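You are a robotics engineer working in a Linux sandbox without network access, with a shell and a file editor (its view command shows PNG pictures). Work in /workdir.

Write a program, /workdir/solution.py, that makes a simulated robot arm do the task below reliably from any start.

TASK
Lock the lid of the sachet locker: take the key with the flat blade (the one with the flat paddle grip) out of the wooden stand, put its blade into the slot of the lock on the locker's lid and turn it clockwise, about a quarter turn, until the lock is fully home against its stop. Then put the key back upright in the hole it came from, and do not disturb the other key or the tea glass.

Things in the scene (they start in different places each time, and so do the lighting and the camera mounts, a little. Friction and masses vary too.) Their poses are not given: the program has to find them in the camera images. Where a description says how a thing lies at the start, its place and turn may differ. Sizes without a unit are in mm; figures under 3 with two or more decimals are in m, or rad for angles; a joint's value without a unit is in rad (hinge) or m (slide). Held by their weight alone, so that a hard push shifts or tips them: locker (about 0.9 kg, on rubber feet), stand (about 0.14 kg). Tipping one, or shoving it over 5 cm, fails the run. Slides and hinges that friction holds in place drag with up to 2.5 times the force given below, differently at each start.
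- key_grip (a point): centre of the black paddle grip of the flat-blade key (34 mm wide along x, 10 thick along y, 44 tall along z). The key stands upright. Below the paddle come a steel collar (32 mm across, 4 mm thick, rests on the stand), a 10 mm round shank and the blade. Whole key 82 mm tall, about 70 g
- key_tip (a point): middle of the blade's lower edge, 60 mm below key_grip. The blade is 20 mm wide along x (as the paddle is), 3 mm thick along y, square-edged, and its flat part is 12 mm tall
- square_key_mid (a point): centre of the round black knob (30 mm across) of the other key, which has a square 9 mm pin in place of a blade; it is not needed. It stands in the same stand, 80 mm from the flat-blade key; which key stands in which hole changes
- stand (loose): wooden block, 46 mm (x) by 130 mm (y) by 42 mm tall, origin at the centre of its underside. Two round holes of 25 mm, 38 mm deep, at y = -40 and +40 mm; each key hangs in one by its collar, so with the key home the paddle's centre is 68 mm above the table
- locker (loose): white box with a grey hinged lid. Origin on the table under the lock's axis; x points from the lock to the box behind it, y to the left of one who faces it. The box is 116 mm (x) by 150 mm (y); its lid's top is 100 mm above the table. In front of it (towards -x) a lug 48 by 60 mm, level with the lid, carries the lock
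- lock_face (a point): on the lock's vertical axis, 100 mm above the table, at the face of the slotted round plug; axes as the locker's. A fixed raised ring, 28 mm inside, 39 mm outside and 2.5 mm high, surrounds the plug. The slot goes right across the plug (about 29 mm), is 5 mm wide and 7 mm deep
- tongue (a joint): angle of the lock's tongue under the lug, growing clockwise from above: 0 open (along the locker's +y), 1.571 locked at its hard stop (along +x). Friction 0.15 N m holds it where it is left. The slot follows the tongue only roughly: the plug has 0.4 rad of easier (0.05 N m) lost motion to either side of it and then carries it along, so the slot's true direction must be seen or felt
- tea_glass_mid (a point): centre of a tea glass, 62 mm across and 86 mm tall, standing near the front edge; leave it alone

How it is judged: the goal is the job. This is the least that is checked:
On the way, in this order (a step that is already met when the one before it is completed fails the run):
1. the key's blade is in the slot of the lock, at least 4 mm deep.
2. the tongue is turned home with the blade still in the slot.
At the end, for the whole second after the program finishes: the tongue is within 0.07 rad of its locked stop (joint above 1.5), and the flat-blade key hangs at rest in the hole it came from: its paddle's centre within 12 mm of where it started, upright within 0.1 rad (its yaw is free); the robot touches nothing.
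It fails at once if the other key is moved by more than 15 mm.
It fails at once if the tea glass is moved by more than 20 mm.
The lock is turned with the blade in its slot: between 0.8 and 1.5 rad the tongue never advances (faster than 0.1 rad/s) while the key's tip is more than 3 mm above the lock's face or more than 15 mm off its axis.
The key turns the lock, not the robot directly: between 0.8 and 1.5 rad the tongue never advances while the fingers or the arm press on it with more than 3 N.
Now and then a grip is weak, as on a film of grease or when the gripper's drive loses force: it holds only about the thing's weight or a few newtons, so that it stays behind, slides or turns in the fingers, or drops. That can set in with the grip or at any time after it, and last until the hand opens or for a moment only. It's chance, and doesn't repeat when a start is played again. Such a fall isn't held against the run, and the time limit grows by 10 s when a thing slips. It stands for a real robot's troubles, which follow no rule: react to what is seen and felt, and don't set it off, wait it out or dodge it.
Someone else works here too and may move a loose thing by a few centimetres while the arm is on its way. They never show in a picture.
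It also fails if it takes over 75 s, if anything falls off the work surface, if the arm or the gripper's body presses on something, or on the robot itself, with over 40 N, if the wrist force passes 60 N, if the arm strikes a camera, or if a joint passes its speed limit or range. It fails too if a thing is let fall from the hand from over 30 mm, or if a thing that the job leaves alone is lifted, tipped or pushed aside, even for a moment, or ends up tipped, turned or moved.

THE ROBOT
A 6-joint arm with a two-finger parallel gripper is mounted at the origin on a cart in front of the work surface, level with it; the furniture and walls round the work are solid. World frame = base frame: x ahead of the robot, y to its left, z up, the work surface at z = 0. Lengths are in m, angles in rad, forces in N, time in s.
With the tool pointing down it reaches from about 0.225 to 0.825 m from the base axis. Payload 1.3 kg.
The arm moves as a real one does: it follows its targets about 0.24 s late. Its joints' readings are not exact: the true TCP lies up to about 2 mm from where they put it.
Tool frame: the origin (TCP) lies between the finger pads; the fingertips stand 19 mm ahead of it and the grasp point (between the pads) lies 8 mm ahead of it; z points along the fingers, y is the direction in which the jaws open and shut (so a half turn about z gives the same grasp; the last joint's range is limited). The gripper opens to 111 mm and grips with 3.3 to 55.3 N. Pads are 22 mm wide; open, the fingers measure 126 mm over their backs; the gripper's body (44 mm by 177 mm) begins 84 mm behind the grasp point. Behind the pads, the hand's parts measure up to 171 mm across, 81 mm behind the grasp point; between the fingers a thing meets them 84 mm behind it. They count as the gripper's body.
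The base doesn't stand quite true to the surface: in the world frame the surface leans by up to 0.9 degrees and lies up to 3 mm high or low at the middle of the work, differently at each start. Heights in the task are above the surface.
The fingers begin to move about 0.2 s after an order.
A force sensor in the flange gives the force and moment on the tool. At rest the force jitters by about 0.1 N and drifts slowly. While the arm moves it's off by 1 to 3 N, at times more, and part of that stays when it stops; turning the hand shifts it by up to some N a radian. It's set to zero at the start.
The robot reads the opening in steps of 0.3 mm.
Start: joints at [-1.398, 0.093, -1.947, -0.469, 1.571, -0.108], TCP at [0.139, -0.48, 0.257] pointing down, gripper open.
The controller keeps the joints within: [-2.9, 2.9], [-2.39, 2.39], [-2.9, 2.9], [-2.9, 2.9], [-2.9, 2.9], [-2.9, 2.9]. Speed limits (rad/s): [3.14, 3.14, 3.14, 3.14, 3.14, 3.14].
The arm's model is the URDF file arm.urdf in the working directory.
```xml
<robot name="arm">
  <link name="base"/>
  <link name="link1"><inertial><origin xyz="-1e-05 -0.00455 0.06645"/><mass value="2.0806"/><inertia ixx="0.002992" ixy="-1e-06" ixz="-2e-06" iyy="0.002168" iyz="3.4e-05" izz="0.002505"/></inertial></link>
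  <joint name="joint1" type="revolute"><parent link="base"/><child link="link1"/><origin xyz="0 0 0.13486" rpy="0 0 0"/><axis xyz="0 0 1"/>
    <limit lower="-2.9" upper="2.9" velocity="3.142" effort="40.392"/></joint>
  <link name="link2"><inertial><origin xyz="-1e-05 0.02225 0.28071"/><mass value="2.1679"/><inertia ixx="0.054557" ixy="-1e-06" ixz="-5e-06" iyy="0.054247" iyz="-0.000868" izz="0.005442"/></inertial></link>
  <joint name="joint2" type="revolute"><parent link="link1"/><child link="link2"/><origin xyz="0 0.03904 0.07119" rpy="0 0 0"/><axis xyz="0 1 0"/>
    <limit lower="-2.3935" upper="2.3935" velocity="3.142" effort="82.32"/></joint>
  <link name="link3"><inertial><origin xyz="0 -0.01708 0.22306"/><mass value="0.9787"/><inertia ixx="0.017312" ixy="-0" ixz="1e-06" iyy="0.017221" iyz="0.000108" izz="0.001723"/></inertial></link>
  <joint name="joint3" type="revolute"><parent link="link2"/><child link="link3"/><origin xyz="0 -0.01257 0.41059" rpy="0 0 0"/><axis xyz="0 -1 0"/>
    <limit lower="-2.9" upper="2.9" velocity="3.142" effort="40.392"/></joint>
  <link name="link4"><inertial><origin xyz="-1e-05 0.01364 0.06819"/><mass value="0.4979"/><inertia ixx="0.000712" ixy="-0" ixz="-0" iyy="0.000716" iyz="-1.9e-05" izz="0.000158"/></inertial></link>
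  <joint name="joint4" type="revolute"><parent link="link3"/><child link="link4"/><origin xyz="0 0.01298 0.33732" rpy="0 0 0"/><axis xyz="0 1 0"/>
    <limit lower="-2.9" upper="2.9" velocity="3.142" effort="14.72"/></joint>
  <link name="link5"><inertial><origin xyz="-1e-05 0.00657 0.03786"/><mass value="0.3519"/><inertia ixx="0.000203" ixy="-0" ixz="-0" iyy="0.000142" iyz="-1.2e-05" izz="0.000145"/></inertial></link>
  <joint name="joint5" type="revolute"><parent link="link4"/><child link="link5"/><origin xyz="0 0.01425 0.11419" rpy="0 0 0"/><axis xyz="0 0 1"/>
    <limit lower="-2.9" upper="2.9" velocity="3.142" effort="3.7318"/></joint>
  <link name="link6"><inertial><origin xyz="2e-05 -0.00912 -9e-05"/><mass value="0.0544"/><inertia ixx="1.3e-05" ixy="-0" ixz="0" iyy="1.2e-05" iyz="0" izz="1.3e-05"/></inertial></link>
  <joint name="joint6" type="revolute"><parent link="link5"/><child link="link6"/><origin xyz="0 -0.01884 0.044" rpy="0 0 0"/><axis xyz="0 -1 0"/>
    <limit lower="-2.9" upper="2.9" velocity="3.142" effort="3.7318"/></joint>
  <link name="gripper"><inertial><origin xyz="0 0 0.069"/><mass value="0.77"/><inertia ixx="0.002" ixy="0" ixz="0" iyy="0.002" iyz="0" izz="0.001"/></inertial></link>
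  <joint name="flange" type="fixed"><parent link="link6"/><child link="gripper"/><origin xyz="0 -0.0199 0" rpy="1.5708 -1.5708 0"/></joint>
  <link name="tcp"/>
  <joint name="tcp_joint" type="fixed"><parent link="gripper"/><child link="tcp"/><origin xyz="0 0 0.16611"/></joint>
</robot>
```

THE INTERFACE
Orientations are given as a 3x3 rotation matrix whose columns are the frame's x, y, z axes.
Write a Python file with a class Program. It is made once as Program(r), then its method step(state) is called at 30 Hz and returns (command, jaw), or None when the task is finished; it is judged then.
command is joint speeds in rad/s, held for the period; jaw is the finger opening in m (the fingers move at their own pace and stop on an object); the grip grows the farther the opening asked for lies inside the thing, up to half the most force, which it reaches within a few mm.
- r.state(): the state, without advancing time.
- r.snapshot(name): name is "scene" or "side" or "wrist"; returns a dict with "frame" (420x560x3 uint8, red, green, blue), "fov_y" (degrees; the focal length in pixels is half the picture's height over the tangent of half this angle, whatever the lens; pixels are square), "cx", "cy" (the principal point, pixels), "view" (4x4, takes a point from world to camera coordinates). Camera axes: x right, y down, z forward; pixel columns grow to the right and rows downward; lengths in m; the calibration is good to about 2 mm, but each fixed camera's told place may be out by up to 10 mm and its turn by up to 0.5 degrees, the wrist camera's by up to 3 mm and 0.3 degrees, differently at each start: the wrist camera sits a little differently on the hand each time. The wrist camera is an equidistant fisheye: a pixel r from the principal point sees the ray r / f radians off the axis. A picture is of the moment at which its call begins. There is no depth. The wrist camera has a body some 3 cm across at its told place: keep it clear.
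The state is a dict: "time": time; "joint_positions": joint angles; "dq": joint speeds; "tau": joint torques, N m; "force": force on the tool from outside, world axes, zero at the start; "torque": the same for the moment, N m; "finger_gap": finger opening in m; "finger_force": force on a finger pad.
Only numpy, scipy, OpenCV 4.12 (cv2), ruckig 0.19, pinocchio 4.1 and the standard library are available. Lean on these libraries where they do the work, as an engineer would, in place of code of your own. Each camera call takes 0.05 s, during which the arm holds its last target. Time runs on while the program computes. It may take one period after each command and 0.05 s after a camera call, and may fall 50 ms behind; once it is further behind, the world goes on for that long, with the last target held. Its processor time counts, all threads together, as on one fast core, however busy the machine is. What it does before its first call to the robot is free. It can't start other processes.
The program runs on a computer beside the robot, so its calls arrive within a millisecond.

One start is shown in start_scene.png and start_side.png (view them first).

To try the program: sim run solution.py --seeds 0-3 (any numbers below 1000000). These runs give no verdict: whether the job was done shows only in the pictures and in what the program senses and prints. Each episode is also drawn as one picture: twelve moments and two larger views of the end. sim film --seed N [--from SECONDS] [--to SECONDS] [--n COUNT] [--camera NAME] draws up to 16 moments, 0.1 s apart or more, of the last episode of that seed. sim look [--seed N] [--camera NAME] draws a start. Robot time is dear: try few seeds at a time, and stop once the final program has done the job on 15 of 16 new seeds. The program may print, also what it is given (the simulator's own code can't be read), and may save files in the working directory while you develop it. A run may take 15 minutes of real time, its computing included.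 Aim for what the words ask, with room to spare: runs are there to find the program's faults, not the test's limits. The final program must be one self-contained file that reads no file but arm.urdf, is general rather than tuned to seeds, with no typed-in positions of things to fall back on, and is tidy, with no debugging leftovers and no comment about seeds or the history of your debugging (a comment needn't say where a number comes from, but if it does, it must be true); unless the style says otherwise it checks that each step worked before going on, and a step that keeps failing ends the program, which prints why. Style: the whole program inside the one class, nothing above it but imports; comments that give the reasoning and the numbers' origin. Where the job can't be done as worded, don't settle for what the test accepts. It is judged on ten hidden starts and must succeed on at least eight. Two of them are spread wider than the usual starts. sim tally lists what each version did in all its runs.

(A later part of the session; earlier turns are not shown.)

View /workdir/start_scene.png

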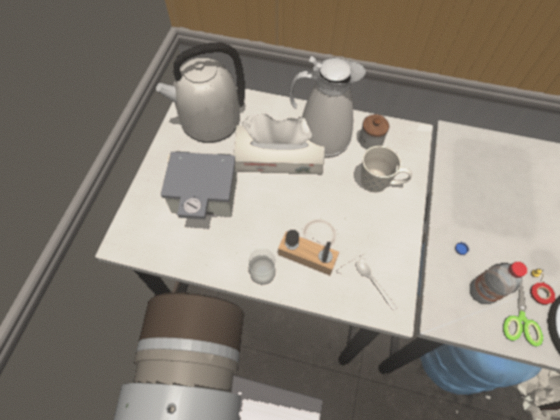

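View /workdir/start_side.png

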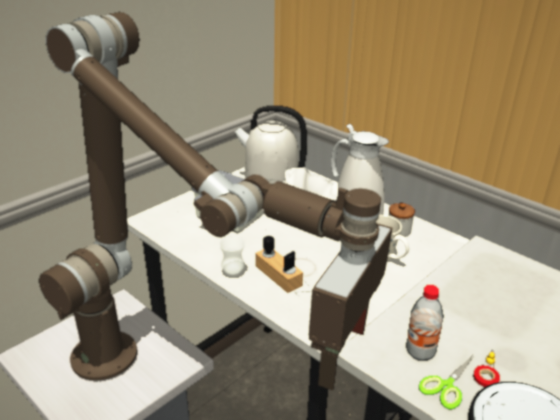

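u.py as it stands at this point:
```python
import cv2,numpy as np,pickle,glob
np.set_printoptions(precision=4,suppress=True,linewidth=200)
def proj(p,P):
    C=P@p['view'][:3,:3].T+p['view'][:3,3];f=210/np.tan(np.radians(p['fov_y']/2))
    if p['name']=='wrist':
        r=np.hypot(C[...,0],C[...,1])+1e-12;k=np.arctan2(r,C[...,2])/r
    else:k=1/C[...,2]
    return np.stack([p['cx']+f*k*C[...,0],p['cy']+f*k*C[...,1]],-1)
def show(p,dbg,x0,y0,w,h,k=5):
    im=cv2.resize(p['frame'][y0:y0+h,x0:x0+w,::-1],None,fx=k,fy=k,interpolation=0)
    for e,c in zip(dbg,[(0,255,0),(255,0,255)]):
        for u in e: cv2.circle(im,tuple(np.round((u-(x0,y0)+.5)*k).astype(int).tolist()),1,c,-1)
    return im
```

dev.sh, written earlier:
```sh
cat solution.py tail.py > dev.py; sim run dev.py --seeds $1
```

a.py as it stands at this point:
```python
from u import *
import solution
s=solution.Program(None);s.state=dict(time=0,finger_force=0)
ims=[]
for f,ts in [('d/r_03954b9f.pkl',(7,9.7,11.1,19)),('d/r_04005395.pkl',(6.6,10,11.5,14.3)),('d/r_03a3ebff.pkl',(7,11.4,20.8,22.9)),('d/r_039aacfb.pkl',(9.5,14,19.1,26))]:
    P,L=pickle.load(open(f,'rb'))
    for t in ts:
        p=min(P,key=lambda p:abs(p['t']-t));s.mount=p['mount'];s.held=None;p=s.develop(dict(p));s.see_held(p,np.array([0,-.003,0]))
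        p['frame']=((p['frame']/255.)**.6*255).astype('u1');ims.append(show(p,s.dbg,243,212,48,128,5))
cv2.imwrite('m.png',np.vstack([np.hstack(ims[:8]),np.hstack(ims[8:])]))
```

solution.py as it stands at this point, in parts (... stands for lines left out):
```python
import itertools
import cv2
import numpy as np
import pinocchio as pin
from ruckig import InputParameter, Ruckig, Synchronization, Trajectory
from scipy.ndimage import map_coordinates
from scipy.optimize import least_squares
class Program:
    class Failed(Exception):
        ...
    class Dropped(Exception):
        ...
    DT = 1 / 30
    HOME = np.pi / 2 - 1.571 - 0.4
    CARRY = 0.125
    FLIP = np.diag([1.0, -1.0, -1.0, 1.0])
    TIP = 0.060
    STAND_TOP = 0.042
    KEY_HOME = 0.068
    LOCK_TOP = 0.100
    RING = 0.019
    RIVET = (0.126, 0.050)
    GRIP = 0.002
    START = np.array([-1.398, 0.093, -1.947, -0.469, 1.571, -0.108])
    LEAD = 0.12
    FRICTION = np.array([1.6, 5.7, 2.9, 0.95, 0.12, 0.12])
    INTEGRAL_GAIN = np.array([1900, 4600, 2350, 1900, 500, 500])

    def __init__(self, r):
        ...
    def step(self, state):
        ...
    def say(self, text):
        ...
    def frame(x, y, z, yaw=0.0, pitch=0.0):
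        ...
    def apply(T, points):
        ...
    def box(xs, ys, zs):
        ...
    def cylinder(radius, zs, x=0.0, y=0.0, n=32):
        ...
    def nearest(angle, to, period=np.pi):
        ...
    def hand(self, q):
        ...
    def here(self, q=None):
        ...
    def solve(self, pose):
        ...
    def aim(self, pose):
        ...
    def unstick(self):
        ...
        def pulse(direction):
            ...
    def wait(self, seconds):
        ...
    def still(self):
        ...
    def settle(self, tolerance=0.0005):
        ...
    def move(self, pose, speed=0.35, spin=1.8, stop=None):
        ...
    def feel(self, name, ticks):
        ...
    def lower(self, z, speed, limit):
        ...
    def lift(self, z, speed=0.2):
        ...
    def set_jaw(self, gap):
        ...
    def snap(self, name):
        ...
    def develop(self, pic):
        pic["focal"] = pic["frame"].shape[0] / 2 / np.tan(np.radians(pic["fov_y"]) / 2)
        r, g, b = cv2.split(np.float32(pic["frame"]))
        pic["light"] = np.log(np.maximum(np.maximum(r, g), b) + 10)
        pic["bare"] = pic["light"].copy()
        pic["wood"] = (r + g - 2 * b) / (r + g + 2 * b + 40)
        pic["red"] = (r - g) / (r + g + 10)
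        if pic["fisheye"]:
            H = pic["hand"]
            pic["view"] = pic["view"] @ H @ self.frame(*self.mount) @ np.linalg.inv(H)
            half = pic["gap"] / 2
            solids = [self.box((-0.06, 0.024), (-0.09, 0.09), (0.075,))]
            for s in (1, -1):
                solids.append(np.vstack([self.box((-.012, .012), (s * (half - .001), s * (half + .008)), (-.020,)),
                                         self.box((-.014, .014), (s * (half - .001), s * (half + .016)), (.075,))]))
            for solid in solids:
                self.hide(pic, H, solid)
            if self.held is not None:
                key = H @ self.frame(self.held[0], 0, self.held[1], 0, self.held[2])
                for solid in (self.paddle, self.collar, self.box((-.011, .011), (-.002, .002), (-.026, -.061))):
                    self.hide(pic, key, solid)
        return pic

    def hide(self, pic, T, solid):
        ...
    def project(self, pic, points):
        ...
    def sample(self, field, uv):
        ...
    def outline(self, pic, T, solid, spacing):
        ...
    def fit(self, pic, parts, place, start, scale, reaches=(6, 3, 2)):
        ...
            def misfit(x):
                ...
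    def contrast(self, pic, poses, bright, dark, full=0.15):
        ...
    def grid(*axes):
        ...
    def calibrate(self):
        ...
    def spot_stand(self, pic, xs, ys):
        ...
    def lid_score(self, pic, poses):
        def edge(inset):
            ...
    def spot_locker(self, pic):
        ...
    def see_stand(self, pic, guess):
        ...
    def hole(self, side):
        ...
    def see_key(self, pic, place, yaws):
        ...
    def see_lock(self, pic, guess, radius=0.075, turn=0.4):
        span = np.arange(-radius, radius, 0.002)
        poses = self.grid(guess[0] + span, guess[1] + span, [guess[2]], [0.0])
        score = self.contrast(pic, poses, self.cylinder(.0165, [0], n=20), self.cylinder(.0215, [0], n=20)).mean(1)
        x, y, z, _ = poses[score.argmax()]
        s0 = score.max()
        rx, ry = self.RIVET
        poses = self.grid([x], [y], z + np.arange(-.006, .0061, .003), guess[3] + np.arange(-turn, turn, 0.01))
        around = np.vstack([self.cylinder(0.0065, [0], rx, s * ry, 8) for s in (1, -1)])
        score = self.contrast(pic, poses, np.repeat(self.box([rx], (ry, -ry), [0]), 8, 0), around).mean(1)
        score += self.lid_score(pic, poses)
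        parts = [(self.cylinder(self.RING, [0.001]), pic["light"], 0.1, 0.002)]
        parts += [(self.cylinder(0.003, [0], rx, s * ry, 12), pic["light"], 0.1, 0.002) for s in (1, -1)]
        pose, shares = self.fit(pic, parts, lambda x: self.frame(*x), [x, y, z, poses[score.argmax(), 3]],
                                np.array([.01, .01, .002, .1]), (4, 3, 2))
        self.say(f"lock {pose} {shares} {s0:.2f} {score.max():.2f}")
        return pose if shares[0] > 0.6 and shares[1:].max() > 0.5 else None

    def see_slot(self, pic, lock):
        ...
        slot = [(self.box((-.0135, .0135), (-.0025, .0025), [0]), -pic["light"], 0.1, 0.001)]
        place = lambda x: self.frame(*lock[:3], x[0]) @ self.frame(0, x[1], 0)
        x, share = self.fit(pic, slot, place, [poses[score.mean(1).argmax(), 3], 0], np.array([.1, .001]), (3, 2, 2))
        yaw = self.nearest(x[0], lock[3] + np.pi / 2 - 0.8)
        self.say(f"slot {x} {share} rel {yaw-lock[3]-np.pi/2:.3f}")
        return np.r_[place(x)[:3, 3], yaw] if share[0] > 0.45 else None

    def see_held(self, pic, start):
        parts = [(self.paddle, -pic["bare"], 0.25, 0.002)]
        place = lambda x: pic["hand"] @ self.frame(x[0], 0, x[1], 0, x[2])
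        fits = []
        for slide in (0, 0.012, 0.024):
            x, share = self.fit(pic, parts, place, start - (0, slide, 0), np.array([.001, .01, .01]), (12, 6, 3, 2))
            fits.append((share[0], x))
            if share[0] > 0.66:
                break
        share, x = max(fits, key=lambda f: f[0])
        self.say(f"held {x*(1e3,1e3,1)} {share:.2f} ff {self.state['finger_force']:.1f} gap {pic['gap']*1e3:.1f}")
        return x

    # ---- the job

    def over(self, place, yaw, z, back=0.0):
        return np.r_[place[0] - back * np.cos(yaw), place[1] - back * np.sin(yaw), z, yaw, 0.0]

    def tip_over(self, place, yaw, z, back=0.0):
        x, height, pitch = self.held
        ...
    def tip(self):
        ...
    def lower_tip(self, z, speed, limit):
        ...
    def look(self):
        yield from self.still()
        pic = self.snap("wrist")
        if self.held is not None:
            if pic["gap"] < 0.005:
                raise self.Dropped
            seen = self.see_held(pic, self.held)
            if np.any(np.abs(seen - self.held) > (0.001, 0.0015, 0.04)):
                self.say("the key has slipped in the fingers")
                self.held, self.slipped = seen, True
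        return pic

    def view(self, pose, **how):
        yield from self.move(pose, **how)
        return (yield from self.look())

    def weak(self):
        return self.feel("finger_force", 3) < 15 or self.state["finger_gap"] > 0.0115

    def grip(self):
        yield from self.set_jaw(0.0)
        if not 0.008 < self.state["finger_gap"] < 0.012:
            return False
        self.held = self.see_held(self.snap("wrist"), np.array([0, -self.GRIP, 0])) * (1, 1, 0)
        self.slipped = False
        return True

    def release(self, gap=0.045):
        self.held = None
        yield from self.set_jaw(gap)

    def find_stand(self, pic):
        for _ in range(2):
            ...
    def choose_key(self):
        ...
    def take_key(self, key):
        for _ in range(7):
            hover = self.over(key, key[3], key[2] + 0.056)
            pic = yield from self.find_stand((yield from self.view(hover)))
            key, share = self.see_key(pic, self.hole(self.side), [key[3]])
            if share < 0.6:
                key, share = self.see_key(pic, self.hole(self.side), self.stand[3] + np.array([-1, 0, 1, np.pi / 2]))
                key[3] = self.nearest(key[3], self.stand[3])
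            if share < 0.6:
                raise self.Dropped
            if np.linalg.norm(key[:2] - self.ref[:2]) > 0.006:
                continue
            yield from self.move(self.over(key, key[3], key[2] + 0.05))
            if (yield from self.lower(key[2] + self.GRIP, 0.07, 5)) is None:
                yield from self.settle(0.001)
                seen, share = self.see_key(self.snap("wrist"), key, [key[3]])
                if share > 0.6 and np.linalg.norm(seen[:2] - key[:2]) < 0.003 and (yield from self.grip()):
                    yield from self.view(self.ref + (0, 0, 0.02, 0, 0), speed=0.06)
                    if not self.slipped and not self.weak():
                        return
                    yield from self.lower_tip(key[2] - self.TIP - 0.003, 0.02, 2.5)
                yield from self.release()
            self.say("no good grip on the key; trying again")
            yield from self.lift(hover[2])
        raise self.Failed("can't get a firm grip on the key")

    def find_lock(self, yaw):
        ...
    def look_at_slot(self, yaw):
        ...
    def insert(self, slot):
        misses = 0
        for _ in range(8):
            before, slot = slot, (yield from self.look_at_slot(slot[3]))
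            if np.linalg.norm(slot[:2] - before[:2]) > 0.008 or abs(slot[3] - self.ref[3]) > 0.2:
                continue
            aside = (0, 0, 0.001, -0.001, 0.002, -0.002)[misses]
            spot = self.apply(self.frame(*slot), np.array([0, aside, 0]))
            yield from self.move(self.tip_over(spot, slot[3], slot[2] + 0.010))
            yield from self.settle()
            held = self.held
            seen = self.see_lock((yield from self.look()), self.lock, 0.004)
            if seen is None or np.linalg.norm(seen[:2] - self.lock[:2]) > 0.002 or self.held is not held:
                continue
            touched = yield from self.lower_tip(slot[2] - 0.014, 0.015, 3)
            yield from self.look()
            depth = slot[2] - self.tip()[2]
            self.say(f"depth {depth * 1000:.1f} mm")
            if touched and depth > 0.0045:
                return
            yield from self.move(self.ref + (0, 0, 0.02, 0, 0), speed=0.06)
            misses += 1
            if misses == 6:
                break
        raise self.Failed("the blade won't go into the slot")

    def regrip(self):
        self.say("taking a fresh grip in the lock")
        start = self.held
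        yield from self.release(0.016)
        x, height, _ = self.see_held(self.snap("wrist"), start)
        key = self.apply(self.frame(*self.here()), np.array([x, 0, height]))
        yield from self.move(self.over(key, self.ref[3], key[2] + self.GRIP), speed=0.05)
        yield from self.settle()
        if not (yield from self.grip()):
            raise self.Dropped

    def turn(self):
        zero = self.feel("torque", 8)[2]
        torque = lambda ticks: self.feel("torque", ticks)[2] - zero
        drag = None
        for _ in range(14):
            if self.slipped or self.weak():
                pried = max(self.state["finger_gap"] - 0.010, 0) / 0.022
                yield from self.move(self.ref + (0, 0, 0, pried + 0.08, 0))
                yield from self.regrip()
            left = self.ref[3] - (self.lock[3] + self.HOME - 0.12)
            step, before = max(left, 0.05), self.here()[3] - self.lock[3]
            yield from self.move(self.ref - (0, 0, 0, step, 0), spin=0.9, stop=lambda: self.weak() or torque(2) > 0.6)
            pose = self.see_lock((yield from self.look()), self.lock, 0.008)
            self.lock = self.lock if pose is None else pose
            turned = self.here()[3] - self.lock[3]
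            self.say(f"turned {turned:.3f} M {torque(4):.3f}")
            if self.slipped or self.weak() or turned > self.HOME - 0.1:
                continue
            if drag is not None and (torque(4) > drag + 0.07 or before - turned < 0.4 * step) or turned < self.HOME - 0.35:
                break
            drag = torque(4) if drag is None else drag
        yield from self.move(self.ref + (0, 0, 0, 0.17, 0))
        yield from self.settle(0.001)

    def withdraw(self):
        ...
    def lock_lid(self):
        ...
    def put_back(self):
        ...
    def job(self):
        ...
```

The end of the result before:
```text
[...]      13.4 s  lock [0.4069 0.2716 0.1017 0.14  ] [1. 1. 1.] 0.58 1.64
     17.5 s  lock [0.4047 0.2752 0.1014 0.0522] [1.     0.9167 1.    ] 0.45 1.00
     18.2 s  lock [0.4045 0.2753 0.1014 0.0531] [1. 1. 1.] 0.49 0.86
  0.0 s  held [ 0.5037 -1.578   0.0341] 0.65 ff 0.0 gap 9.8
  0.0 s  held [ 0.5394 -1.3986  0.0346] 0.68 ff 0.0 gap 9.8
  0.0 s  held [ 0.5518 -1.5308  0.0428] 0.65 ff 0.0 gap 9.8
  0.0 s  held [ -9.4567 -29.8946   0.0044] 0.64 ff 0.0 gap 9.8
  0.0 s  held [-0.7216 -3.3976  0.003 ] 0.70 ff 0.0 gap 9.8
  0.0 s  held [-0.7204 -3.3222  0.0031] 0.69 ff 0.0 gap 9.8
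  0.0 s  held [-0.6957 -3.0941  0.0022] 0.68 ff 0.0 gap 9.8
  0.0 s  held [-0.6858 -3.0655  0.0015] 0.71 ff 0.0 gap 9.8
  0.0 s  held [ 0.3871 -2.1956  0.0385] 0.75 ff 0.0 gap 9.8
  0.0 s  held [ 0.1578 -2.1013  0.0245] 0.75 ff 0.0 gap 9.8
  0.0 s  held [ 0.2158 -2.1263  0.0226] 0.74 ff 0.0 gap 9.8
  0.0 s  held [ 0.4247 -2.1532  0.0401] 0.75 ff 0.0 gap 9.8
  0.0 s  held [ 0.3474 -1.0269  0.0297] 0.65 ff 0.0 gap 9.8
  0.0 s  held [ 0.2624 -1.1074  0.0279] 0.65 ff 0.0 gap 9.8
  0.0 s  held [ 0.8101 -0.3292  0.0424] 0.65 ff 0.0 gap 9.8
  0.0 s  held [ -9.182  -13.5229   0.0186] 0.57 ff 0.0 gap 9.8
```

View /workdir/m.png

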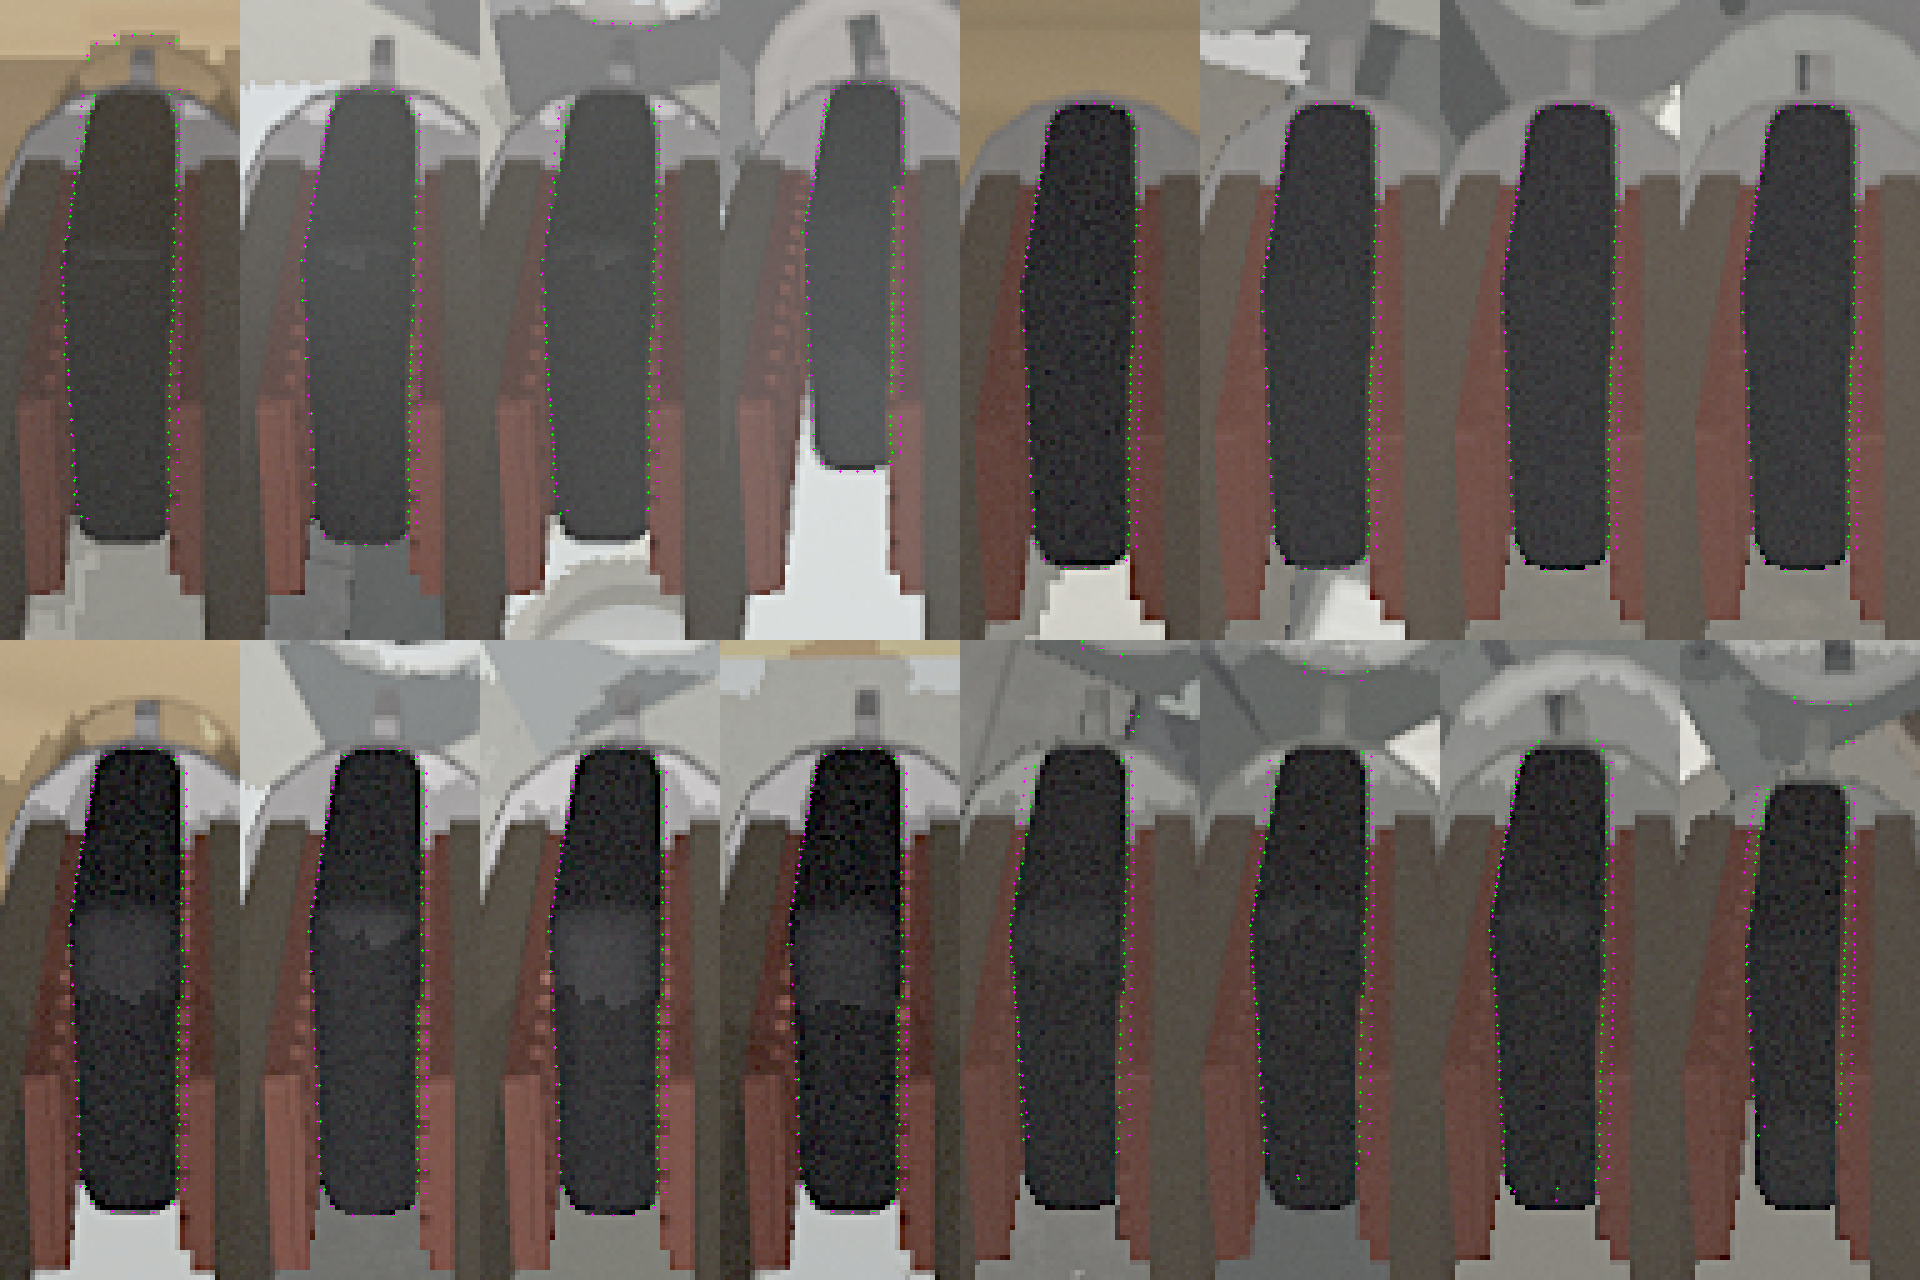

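```bash
cd /workdir; python3 - <<'E'
exec(open('ed.py').read())
cut("    def see_held(","    # ---- the job",'''    def paddle_rows(self, pic, held):
        key = pic["hand"] @ self.frame(held[0], 0, held[1], 0, held[2])
        rows = self.project(pic, self.apply(key, self.paddle))[:, 1]
        return np.array([rows.min(), rows.max()])

    def see_paddle_rows(self, pic):
        column = round(self.project(pic, pic["hand"][:3, 3])[0])
        top, bottom = np.int32(self.paddle_rows(pic, (0, -self.GRIP, 0)))
        first = top - 60
        light = pic["bare"][first:bottom + 30, column - 2:column + 3].mean(1)
        dark = np.median(light[65:100]) + 0.45 - light
        total = np.r_[0, np.cumsum(np.clip(dark, -0.3, 0.3))]
        end = np.argmax(total - np.minimum.accumulate(total))
        start = np.argmin(total[:end + 1])
        if start == 0 or end >= len(dark) or end - start < 30:
            return None
        return first + np.array([i - dark[i] / (dark[i] - dark[i - 1]) for i in (start, end)])

    def check_held(self, pic):
        rows = self.see_paddle_rows(pic)
        if rows is None:
            self.say("no rows")
            return
        rows -= self.row_bias
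        change = rows - self.paddle_rows(pic, self.held)
        self.say(f"held {change} ff {self.state['finger_force']:.1f} gap {pic['gap']*1e3:.1f}")
        if abs(change[0]) > 2 or change[1] < -3:
            x = self.held[0]
            fit = least_squares(lambda p: self.paddle_rows(pic, (x, *p)) - rows, self.held[1:], x_scale=(0.001, 0.03))
            self.held, self.slipped = np.r_[x, fit.x], True
            self.say(f"the key has slipped in the fingers {self.held}")

''')
cut("            seen = self.see_held(pic, self.held)","        return pic\n\n    def view","            self.check_held(pic)\n")
cut("    def grip(self):","    def release",'''    def grip(self, height):
        yield from self.set_jaw(0.0)
        pic = self.snap("wrist")
        rows = self.see_paddle_rows(pic)
        if rows is None or not 0.008 < pic["gap"] < 0.012:
            return False
        height -= pic["hand"][2, 3]
        x = least_squares(lambda p: self.paddle_rows(pic, (p[0], height, 0)) - rows, [0.0], x_scale=0.001).x[0]
        self.held, self.slipped = np.array([x, height, 0.0]), False
        self.row_bias = rows - self.paddle_rows(pic, self.held)
        self.say(f"grip {self.held*1e3} {self.row_bias}")
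        return True

''')
rep("(yield from self.grip()):\n                    yield","(yield from self.grip(key[2])):\n                    yield")
cut("        start = self.held\n","    def turn(",'''        pried = max(self.state["finger_gap"] - 0.010, 0) / 0.022
        yield from self.move(self.ref + (0, 0, 0, pried + 0.08, 0))
        height = self.slot_floor + self.TIP
        pose = self.over(self.lock, self.ref[3], height + self.GRIP)
        yield from self.release(0.018)
        yield from self.move(pose, speed=0.05)
        yield from self.settle()
        if not (yield from self.grip(height)):
            raise self.Dropped

''')
rep('''                pried = max(self.state["finger_gap"] - 0.010, 0) / 0.022
                yield from self.move(self.ref + (0, 0, 0, pried + 0.08, 0))
''','')
rep("depth > 0.0045:\n","depth > 0.0035:\n                self.slot_floor = self.tip()[2]\n")
rep("RING = 0.019\n    RIVET = (0.126, 0.050)","RING = 0.0189\n    RIVET = (0.1255, 0.0498)")
save()
E
cat > a.py <<'E'
from u import *
import solution
s=solution.Program(None);s.state=dict(time=0,finger_force=0)
for f in glob.glob('d/r_*'):
    P,L=pickle.load(open(f,'rb'));o=[]
    for p in P:
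        if p['fisheye'] and p['gap']<.011:
            s.mount=p['mount'];p=s.develop(dict(p));r=s.see_paddle_rows(p);o.append('None' if r is None else '%.1f/%.1f'%tuple(r-s.paddle_rows(p,(0,-.002,0))))
    print(f,*o)
P,L=pickle.load(open('d/r_039aacfb.pkl','rb'));p=min(P,key=lambda p:abs(p['t']-9.8));q=min(P,key=lambda p:abs(p['t']-11.2));cv2.imwrite('m.png',cv2.resize(np.hstack([p['frame'],q['frame']])[...,::-1],None,fx=1.6,fy=1.6))
E
python3 a.py
```

View /workdir/m.png

```text
d/r_03a3ebff.pkl 0.6/-1.6 0.6/-1.6 0.6/-0.7 0.6/-0.8 0.6/-0.9 0.6/-1.0 0.6/-0.8 0.6/-0.8 0.6/-0.8 0.6/-0.8 0.6/-0.8 0.6/-1.6 0.6/-1.6 0.7/-1.5
d/r_03954b9f.pkl 0.2/-0.7 0.2/-0.7 None 0.2/-1.2 0.2/-1.2 0.4/-1.2 -0.8/-15.4 -1.2/-15.5 -1.5/-15.5 -1.4/-15.5 -1.4/-15.5 -1.3/-15.5 -1.1/-15.5 -1.0/-15.5 -1.6/-15.4 None -1.0/-15.3 -0.8/-15.2
d/r_03853ba8.pkl 0.3/-1.9 0.3/-1.9 0.3/-5.1 0.4/-12.2 0.4/-11.4 0.4/-10.4 0.3/-1.0 0.4/-1.0 0.3/-1.9 0.1/-1.0 0.1/-1.0 -0.1/-1.6 0.1/-1.8 0.3/-1.9
d/r_0390cb96.pkl 0.0/-0.8 -0.1/-0.8 -0.2/-0.7 0.0/-0.8 0.0/-0.8 0.0/-0.8 0.5/-0.8 0.4/-0.7 0.4/-0.7 0.4/-0.8 0.4/-0.8 0.4/-0.8 -0.1/-0.7 -0.1/-0.7 -0.2/-0.8 -0.0/-0.9 0.4/-0.8
d/r_039aacfb.pkl 1.1/0.1 1.1/0.1 1.2/0.2 1.2/0.2 1.0/0.2 1.3/0.2 1.2/0.2 1.2/0.2 1.2/0.1 8.5/0.1 8.4/0.3 8.4/0.5 8.4/0.5 8.4/0.4 8.5/0.1 8.4/0.1 8.3/0.0 8.4/-0.1 8.3/0.0
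d/r_04136268.pkl 0.6/-0.9 0.7/-0.9 0.7/-0.2 0.3/-1.0 0.5/-1.1 0.5/-1.1 0.9/-1.0 0.6/-0.5 0.7/-0.4 0.6/-0.9 0.7/-1.0
d/r_03eaea44.pkl -0.1/-11.7 -0.1/-9.5 -0.1/-1.9 0.1/-1.8 0.1/-1.8 0.0/-2.0 0.1/-2.0 0.0/-2.0 -0.1/-15.3 -0.0/-14.6 -0.1/-14.0 -0.0/-15.3 -0.0/-15.6 -0.1/-19.7 -0.1/-15.4 -0.1/-9.6
d/r_04005395.pkl 0.6/-0.8 0.6/-0.8 0.7/-0.4 0.6/0.0 0.6/-0.0 0.7/-0.0 0.7/-0.0 0.6/-0.0 0.7/-0.0 0.7/-0.0 0.6/-0.0 0.7/-0.0 0.6/-0.3 0.7/-0.3 0.6/-0.8
```

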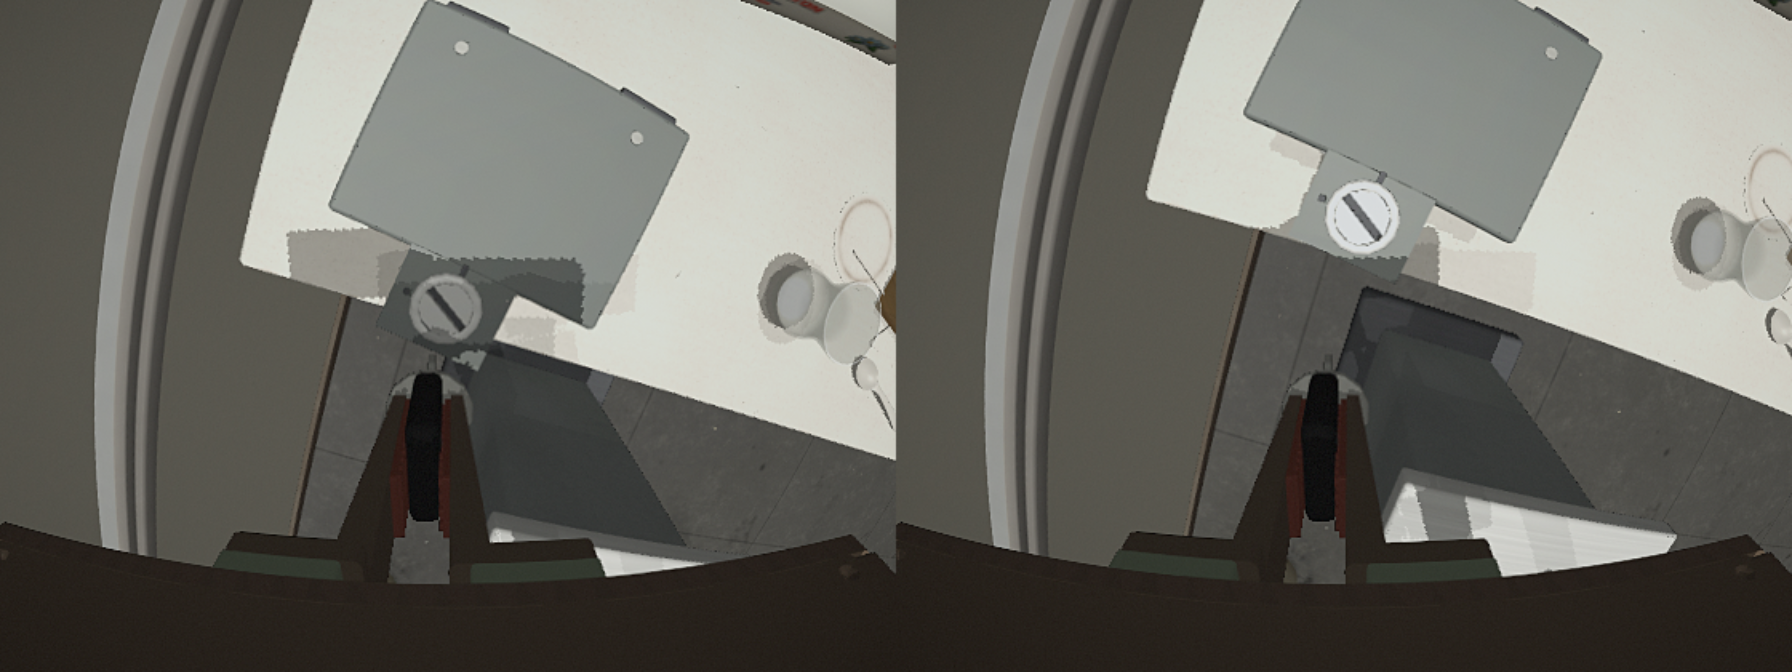

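```bash
cd /workdir; python3 - <<'E'
exec(open('ed.py').read())
cut("        dark = np.median(light[65:100])","    def check_held",'''        dark = np.median(light[65:100]) + 0.4 - light[:110]
        total = np.r_[0, np.cumsum(np.clip(dark, -0.3, 0.3))]
        start = np.argmin(total[:np.argmax(total - np.minimum.accumulate(total)) + 1])
        if start == 0 or start > 80:
            return None
        lower = start - dark[start] / (dark[start] - dark[start - 1])
        dark = np.percentile(light[start + 45:start + 70], 80) + 0.25 - light
        ends = [i for i in range(start + 70, len(dark) - 2) if dark[i - 1] > 0 > dark[i:i + 3].max()]
        upper = ends[0] - dark[ends[0]] / (dark[ends[0]] - dark[ends[0] - 1]) if ends else np.nan
        return first + np.array([lower, upper])

''')
cut("        rows -= self.row_bias","    # ---- the job",'''        change = rows - self.paddle_rows(pic, self.held)
        self.say(f"held {change} ff {self.state['finger_force']:.1f} gap {pic['gap']*1e3:.1f}")
        if abs(change[0]) > 1.7:
            x = self.held[0]
            misfit = lambda p: np.r_[np.nan_to_num(self.paddle_rows(pic, (x, *p)) - rows + (0, -1)), 20 * p[1]]
            self.held = np.r_[x, least_squares(misfit, self.held[1:], x_scale=(0.001, 0.03)).x]
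            self.slipped = True
            self.say(f"the key has slipped in the fingers {self.held}")

''')
cut("        x = least_squares(lambda p: self.paddle_rows(pic, (p[0]","        return True",'''        x = least_squares(lambda p: self.paddle_rows(pic, (p[0], height, 0))[0] - rows[0], [0.0], x_scale=0.001).x[0]
        self.held, self.slipped = np.array([x, height, 0.0]), False
        self.say(f"grip {self.held*1e3}")
''')
rep("""        x, y, z, _ = poses[score.argmax()]
""","""        centre, camera = poses[score.argmax(), :3], np.linalg.inv(pic["view"])[:3, 3]
""")
rep("""        poses = self.grid([x], [y], z + np.arange(-.006, .0061, .003), guess[3] + np.arange(-turn, turn, 0.01))
""","""        rise, yaw = self.grid(np.arange(-.009, .0091, .003), guess[3] + np.arange(-turn, turn, 0.012)).T
        poses = np.c_[centre + np.outer(rise, (camera - centre) / (camera - centre)[2]), yaw]
""")
rep("score += self.lid_score(pic, poses)","score += 0.5 * self.lid_score(pic, poses)")
rep("""[x, y, z, poses[score.argmax(), 3]],
                                np.array""","""poses[score.argmax()],
                                np.array""")
save()
E
sed -i '$d' a.py; python3 a.py; sh dev.sh 9-20 > o.txt 2>&1;  grep -v -e ' key \[' -e drawn -e ' held' -e 'stand \[' -e 'lock \[' -e mount -e 'slot \[' o.txt
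```

```text
d/r_03a3ebff.pkl 0.7/-1.5 0.6/-1.5 0.6/-0.5 0.6/-0.8 0.7/-0.9 0.6/-1.0 0.6/-0.8 0.6/-0.7 0.6/-0.8 0.6/-0.7 0.6/-0.6 0.7/-1.4 0.6/-1.4 0.7/-1.3
d/r_03954b9f.pkl 0.4/-1.1 0.3/-1.1 0.3/-0.1 0.3/-1.4 0.4/-1.4 0.5/-1.5 -0.7/-15.5 -1.1/-15.5 -1.4/-15.5 -1.3/-15.5 -1.3/-15.6 -1.2/-15.5 -1.0/-15.5 -0.9/-15.5 -1.3/-15.5 -0.9/-15.4 -0.9/-15.4 -0.7/-15.4
d/r_03853ba8.pkl 0.4/-1.8 0.4/-1.9 0.3/-4.8 0.4/-11.8 0.4/-11.0 0.5/-9.9 0.4/-1.0 0.4/-1.0 0.4/-1.9 0.2/-1.0 0.2/-1.0 -0.0/-1.4 0.2/-1.7 0.4/-1.9
d/r_0390cb96.pkl 0.1/-0.8 -0.0/-0.8 -0.1/-0.7 0.1/-0.8 0.1/-0.8 0.1/-0.8 0.6/-0.8 0.4/-0.7 0.5/-0.7 0.5/-0.8 0.5/-0.8 0.5/-0.8 -0.0/-0.7 -0.0/-0.7 -0.1/-0.8 0.0/-0.9 0.4/-0.8
d/r_039aacfb.pkl 1.2/0.0 1.2/0.0 1.3/0.1 1.3/0.1 1.1/0.1 1.3/0.2 1.3/0.1 1.3/0.2 1.2/0.1 8.5/0.0 8.4/0.3 8.5/0.4 8.4/0.4 8.4/0.4 8.5/0.1 8.4/0.1 8.4/-0.1 8.4/-0.1 8.4/0.0
d/r_04136268.pkl 0.7/-1.2 0.8/-1.2 0.8/-0.6 0.5/-1.4 0.7/-1.4 0.7/-1.4 1.0/-1.1 0.7/-0.6 0.8/-0.6 0.7/-1.2 0.8/-1.2
d/r_03eaea44.pkl -0.0/-11.7 -0.0/-9.5 -0.0/-1.9 0.2/-1.8 0.2/-1.8 0.1/-1.9 0.1/-2.0 0.1/-2.0 -0.0/-15.4 0.0/-14.8 -0.0/-14.2 0.0/-15.5 0.0/-15.7 -0.0/-20.0 -0.0/-15.6 -0.0/-9.6
d/r_04005395.pkl 0.7/-0.9 0.7/-0.9 0.7/-0.5 0.7/-0.1 0.7/-0.1 0.7/-0.1 0.7/-0.1 0.7/-0.1 0.7/-0.1 0.7/-0.1 0.7/-0.1 0.7/-0.1 0.7/-0.5 0.7/-0.4 0.7/-0.9
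seed 9: ran (30.96 s, 0.24 s of it while the program computed)
  peaks (forces smoothed over 0.04 s; joint_speed as a share of its limit): {'wrist_N': 13.89, 'joint_speed': 0.62}; upsets: ['locker was moved 22 mm at 10.6 s']
  printed:
      6.4 s  grip [-0.567  -2.1829  0.    ]
     15.4 s  depth 7.1 mm
     18.0 s  turned -0.507 M 0.279
     18.6 s  turned -0.556 M 0.270
     19.1 s  turned -0.601 M 0.428
     22.3 s  short of the stop by -0.004 rad
     27.9 s  seat 0.6
     29.6 s  DONE
    d/r_03b0c1a5.pkl
seed 10: ran (34.28 s, 0.27 s of it while the program computed)
  peaks (forces smoothed over 0.04 s; joint_speed as a share of its limit): {'wrist_N': 10.61, 'joint_speed': 0.62}
  printed:
      6.1 s  grip [-0.763  -2.2556  0.    ]
     17.8 s  depth 7.4 mm
     20.6 s  turned -0.509 M 0.287
     21.2 s  turned -0.557 M 0.290
     21.8 s  turned -0.606 M 0.349
     22.3 s  turned -0.600 M 0.314
     25.3 s  short of the stop by -0.004 rad
     31.2 s  seat 0.3
     32.9 s  DONE
    d/r_0421c007.pkl
seed 11: ran (30.65 s, 0.22 s of it while the program computed)
  peaks (forces smoothed over 0.04 s; joint_speed as a share of its limit): {'wrist_N': 13.18, 'joint_speed': 0.62}
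  printed:
      6.6 s  grip [ 0.026  -2.1552  0.    ]
     14.1 s  depth 7.1 mm
     16.4 s  turned -0.514 M 0.263
     16.9 s  turned -0.563 M 0.265
     17.5 s  turned -0.611 M 0.370
     21.6 s  short of the stop by -0.004 rad
     27.6 s  seat -0.3
     29.3 s  DONE
    d/r_0412fc7c.pkl
seed 12: ran (33.23 s, 0.27 s of it while the program computed)
  peaks (forces smoothed over 0.04 s; joint_speed as a share of its limit): {'wrist_N': 9.15, 'joint_speed': 0.69}
  printed:
      7.0 s  grip [ 0.0726 -2.2143  0.    ]
     14.6 s  depth 8.2 mm
     17.2 s  turned -0.271 M 0.322
     18.1 s  turned -0.503 M 0.339
     18.7 s  turned -0.553 M 0.332
     19.2 s  turned -0.602 M 0.386
     19.8 s  turned -0.610 M 0.395
     24.1 s  short of the stop by -0.002 rad
     30.2 s  seat 0.4
     31.9 s  DONE
    d/r_03bde41e.pkl
seed 13: ran (29.75 s, 0.12 s of it while the program computed)
  peaks (forces smoothed over 0.04 s; joint_speed as a share of its limit): {'wrist_N': 10.46, 'joint_speed': 0.52}; upsets: ['locker was moved 32 mm at 2.9 s']
  printed:
      6.2 s  grip [-0.9117 -2.1974  0.    ]
     13.6 s  depth 7.5 mm
     16.1 s  turned -0.515 M 0.080
     16.6 s  turned -0.564 M 0.078
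     17.2 s  turned -0.610 M 0.255
     21.1 s  short of the stop by 0.002 rad
     26.7 s  seat 0.2
     28.4 s  DONE
    d/r_040f4258.pkl
seed 14: ran (30.42 s, 0.2 s of it while the program computed)
  peaks (forces smoothed over 0.04 s; joint_speed as a share of its limit): {'wrist_N': 7.28, 'joint_speed': 0.49}
  printed:
      6.5 s  grip [-0.2945 -2.1462  0.    ]
     13.8 s  depth 8.0 mm
     15.9 s  turned -0.394 M 0.250
     16.6 s  turned -0.507 M 0.250
     17.1 s  turned -0.557 M 0.241
     17.7 s  turned -0.604 M 0.354
     21.7 s  short of the stop by -0.003 rad
     27.4 s  seat 0.1
     29.1 s  DONE
    d/r_04246f56.pkl
seed 15: ran (32.24 s, 0.26 s of it while the program computed)
  peaks (forces smoothed over 0.04 s; joint_speed as a share of its limit): {'wrist_N': 11.79, 'joint_speed': 0.51}
  printed:
      5.9 s  grip [-0.2848 -2.283   0.    ]
     13.7 s  depth 8.1 mm
     16.3 s  turned -0.511 M 0.147
     16.9 s  turned -0.560 M 0.143
     17.5 s  turned -0.606 M 0.276
     22.5 s  short of the stop by -0.006 rad
     29.2 s  seat 0.9
     30.9 s  DONE
    d/r_03bc227a.pkl
seed 16: ran (31.84 s, 0.21 s of it while the program computed)
  peaks (forces smoothed over 0.04 s; joint_speed as a share of its limit): {'wrist_N': 8.82, 'joint_speed': 0.75}; upsets: ['locker was moved 20 mm at 3.6 s']
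  printed:
      6.4 s  grip [-0.6604 -2.0934  0.    ]
     14.3 s  depth 7.1 mm
     17.1 s  turned -0.303 M 0.237
     17.9 s  turned -0.507 M 0.240
     18.5 s  turned -0.557 M 0.239
     19.0 s  turned -0.606 M 0.246
     19.6 s  turned -0.620 M 0.297
     23.0 s  short of the stop by -0.003 rad
     28.8 s  seat 0.5
     30.5 s  DONE
    d/r_03afcf79.pkl
seed 17: ran (29.72 s, 0.23 s of it while the program computed)
  peaks (forces smoothed over 0.04 s; joint_speed as a share of its limit): {'wrist_N': 12.32, 'joint_speed': 0.61}
  printed:
      6.0 s  grip [-0.7124 -2.2726  0.    ]
     13.9 s  depth 8.6 mm
     16.8 s  turned -0.513 M 0.360
     17.4 s  turned -0.562 M 0.359
     18.0 s  turned -0.609 M 0.452
     21.0 s  short of the stop by -0.003 rad
     26.7 s  seat 0.1
     28.4 s  DONE
    d/r_03d17891.pkl
seed 18: stopped at 10.95 s: the arm or the gripper's body pressed on something with over 40 N (gripper body/arm wrist3 on wall_x0_c0) (10.95 s, 0.41 s of it while the program computed)
  peaks (forces smoothed over 0.04 s; joint_speed as a share of its limit): {'wrist_N': 42.54, 'joint_speed': 0.55}; upsets: ['locker was moved 35 mm at 9.1 s']
  printed:
      6.1 s  grip [-0.29   -2.1686  0.    ]
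seed 19: ran (30.5 s, 0.25 s of it while the program computed)
  peaks (forces smoothed over 0.04 s; joint_speed as a share of its limit): {'wrist_N': 9.89, 'joint_speed': 0.59}
  printed:
      6.3 s  grip [-0.5648 -2.1708  0.    ]
     14.0 s  depth 7.9 mm
     16.5 s  turned -0.515 M 0.312
     17.1 s  turned -0.565 M 0.311
     17.7 s  turned -0.601 M 0.308
     18.2 s  turned -0.609 M 0.339
     21.1 s  short of the stop by -0.002 rad
     27.5 s  seat -0.4
     29.1 s  DONE
    d/r_03fba01c.pkl
seed 20: ran (32.17 s, 0.21 s of it while the program computed)
  peaks (forces smoothed over 0.04 s; joint_speed as a share of its limit): {'wrist_N': 11.44, 'joint_speed': 0.59}; upsets: ['locker was moved 26 mm at 9.5 s']
  printed:
      6.3 s  grip [-0.432  -2.2838  0.    ]
     15.1 s  depth 9.4 mm
     18.1 s  turned -0.517 M 0.308
     18.6 s  turned -0.566 M 0.323
     19.2 s  turned -0.612 M 0.516
     22.5 s  short of the stop by -0.004 rad
     29.1 s  seat 0.3
     30.8 s  DONE
    d/r_04a0df77.pkl
12 run
```

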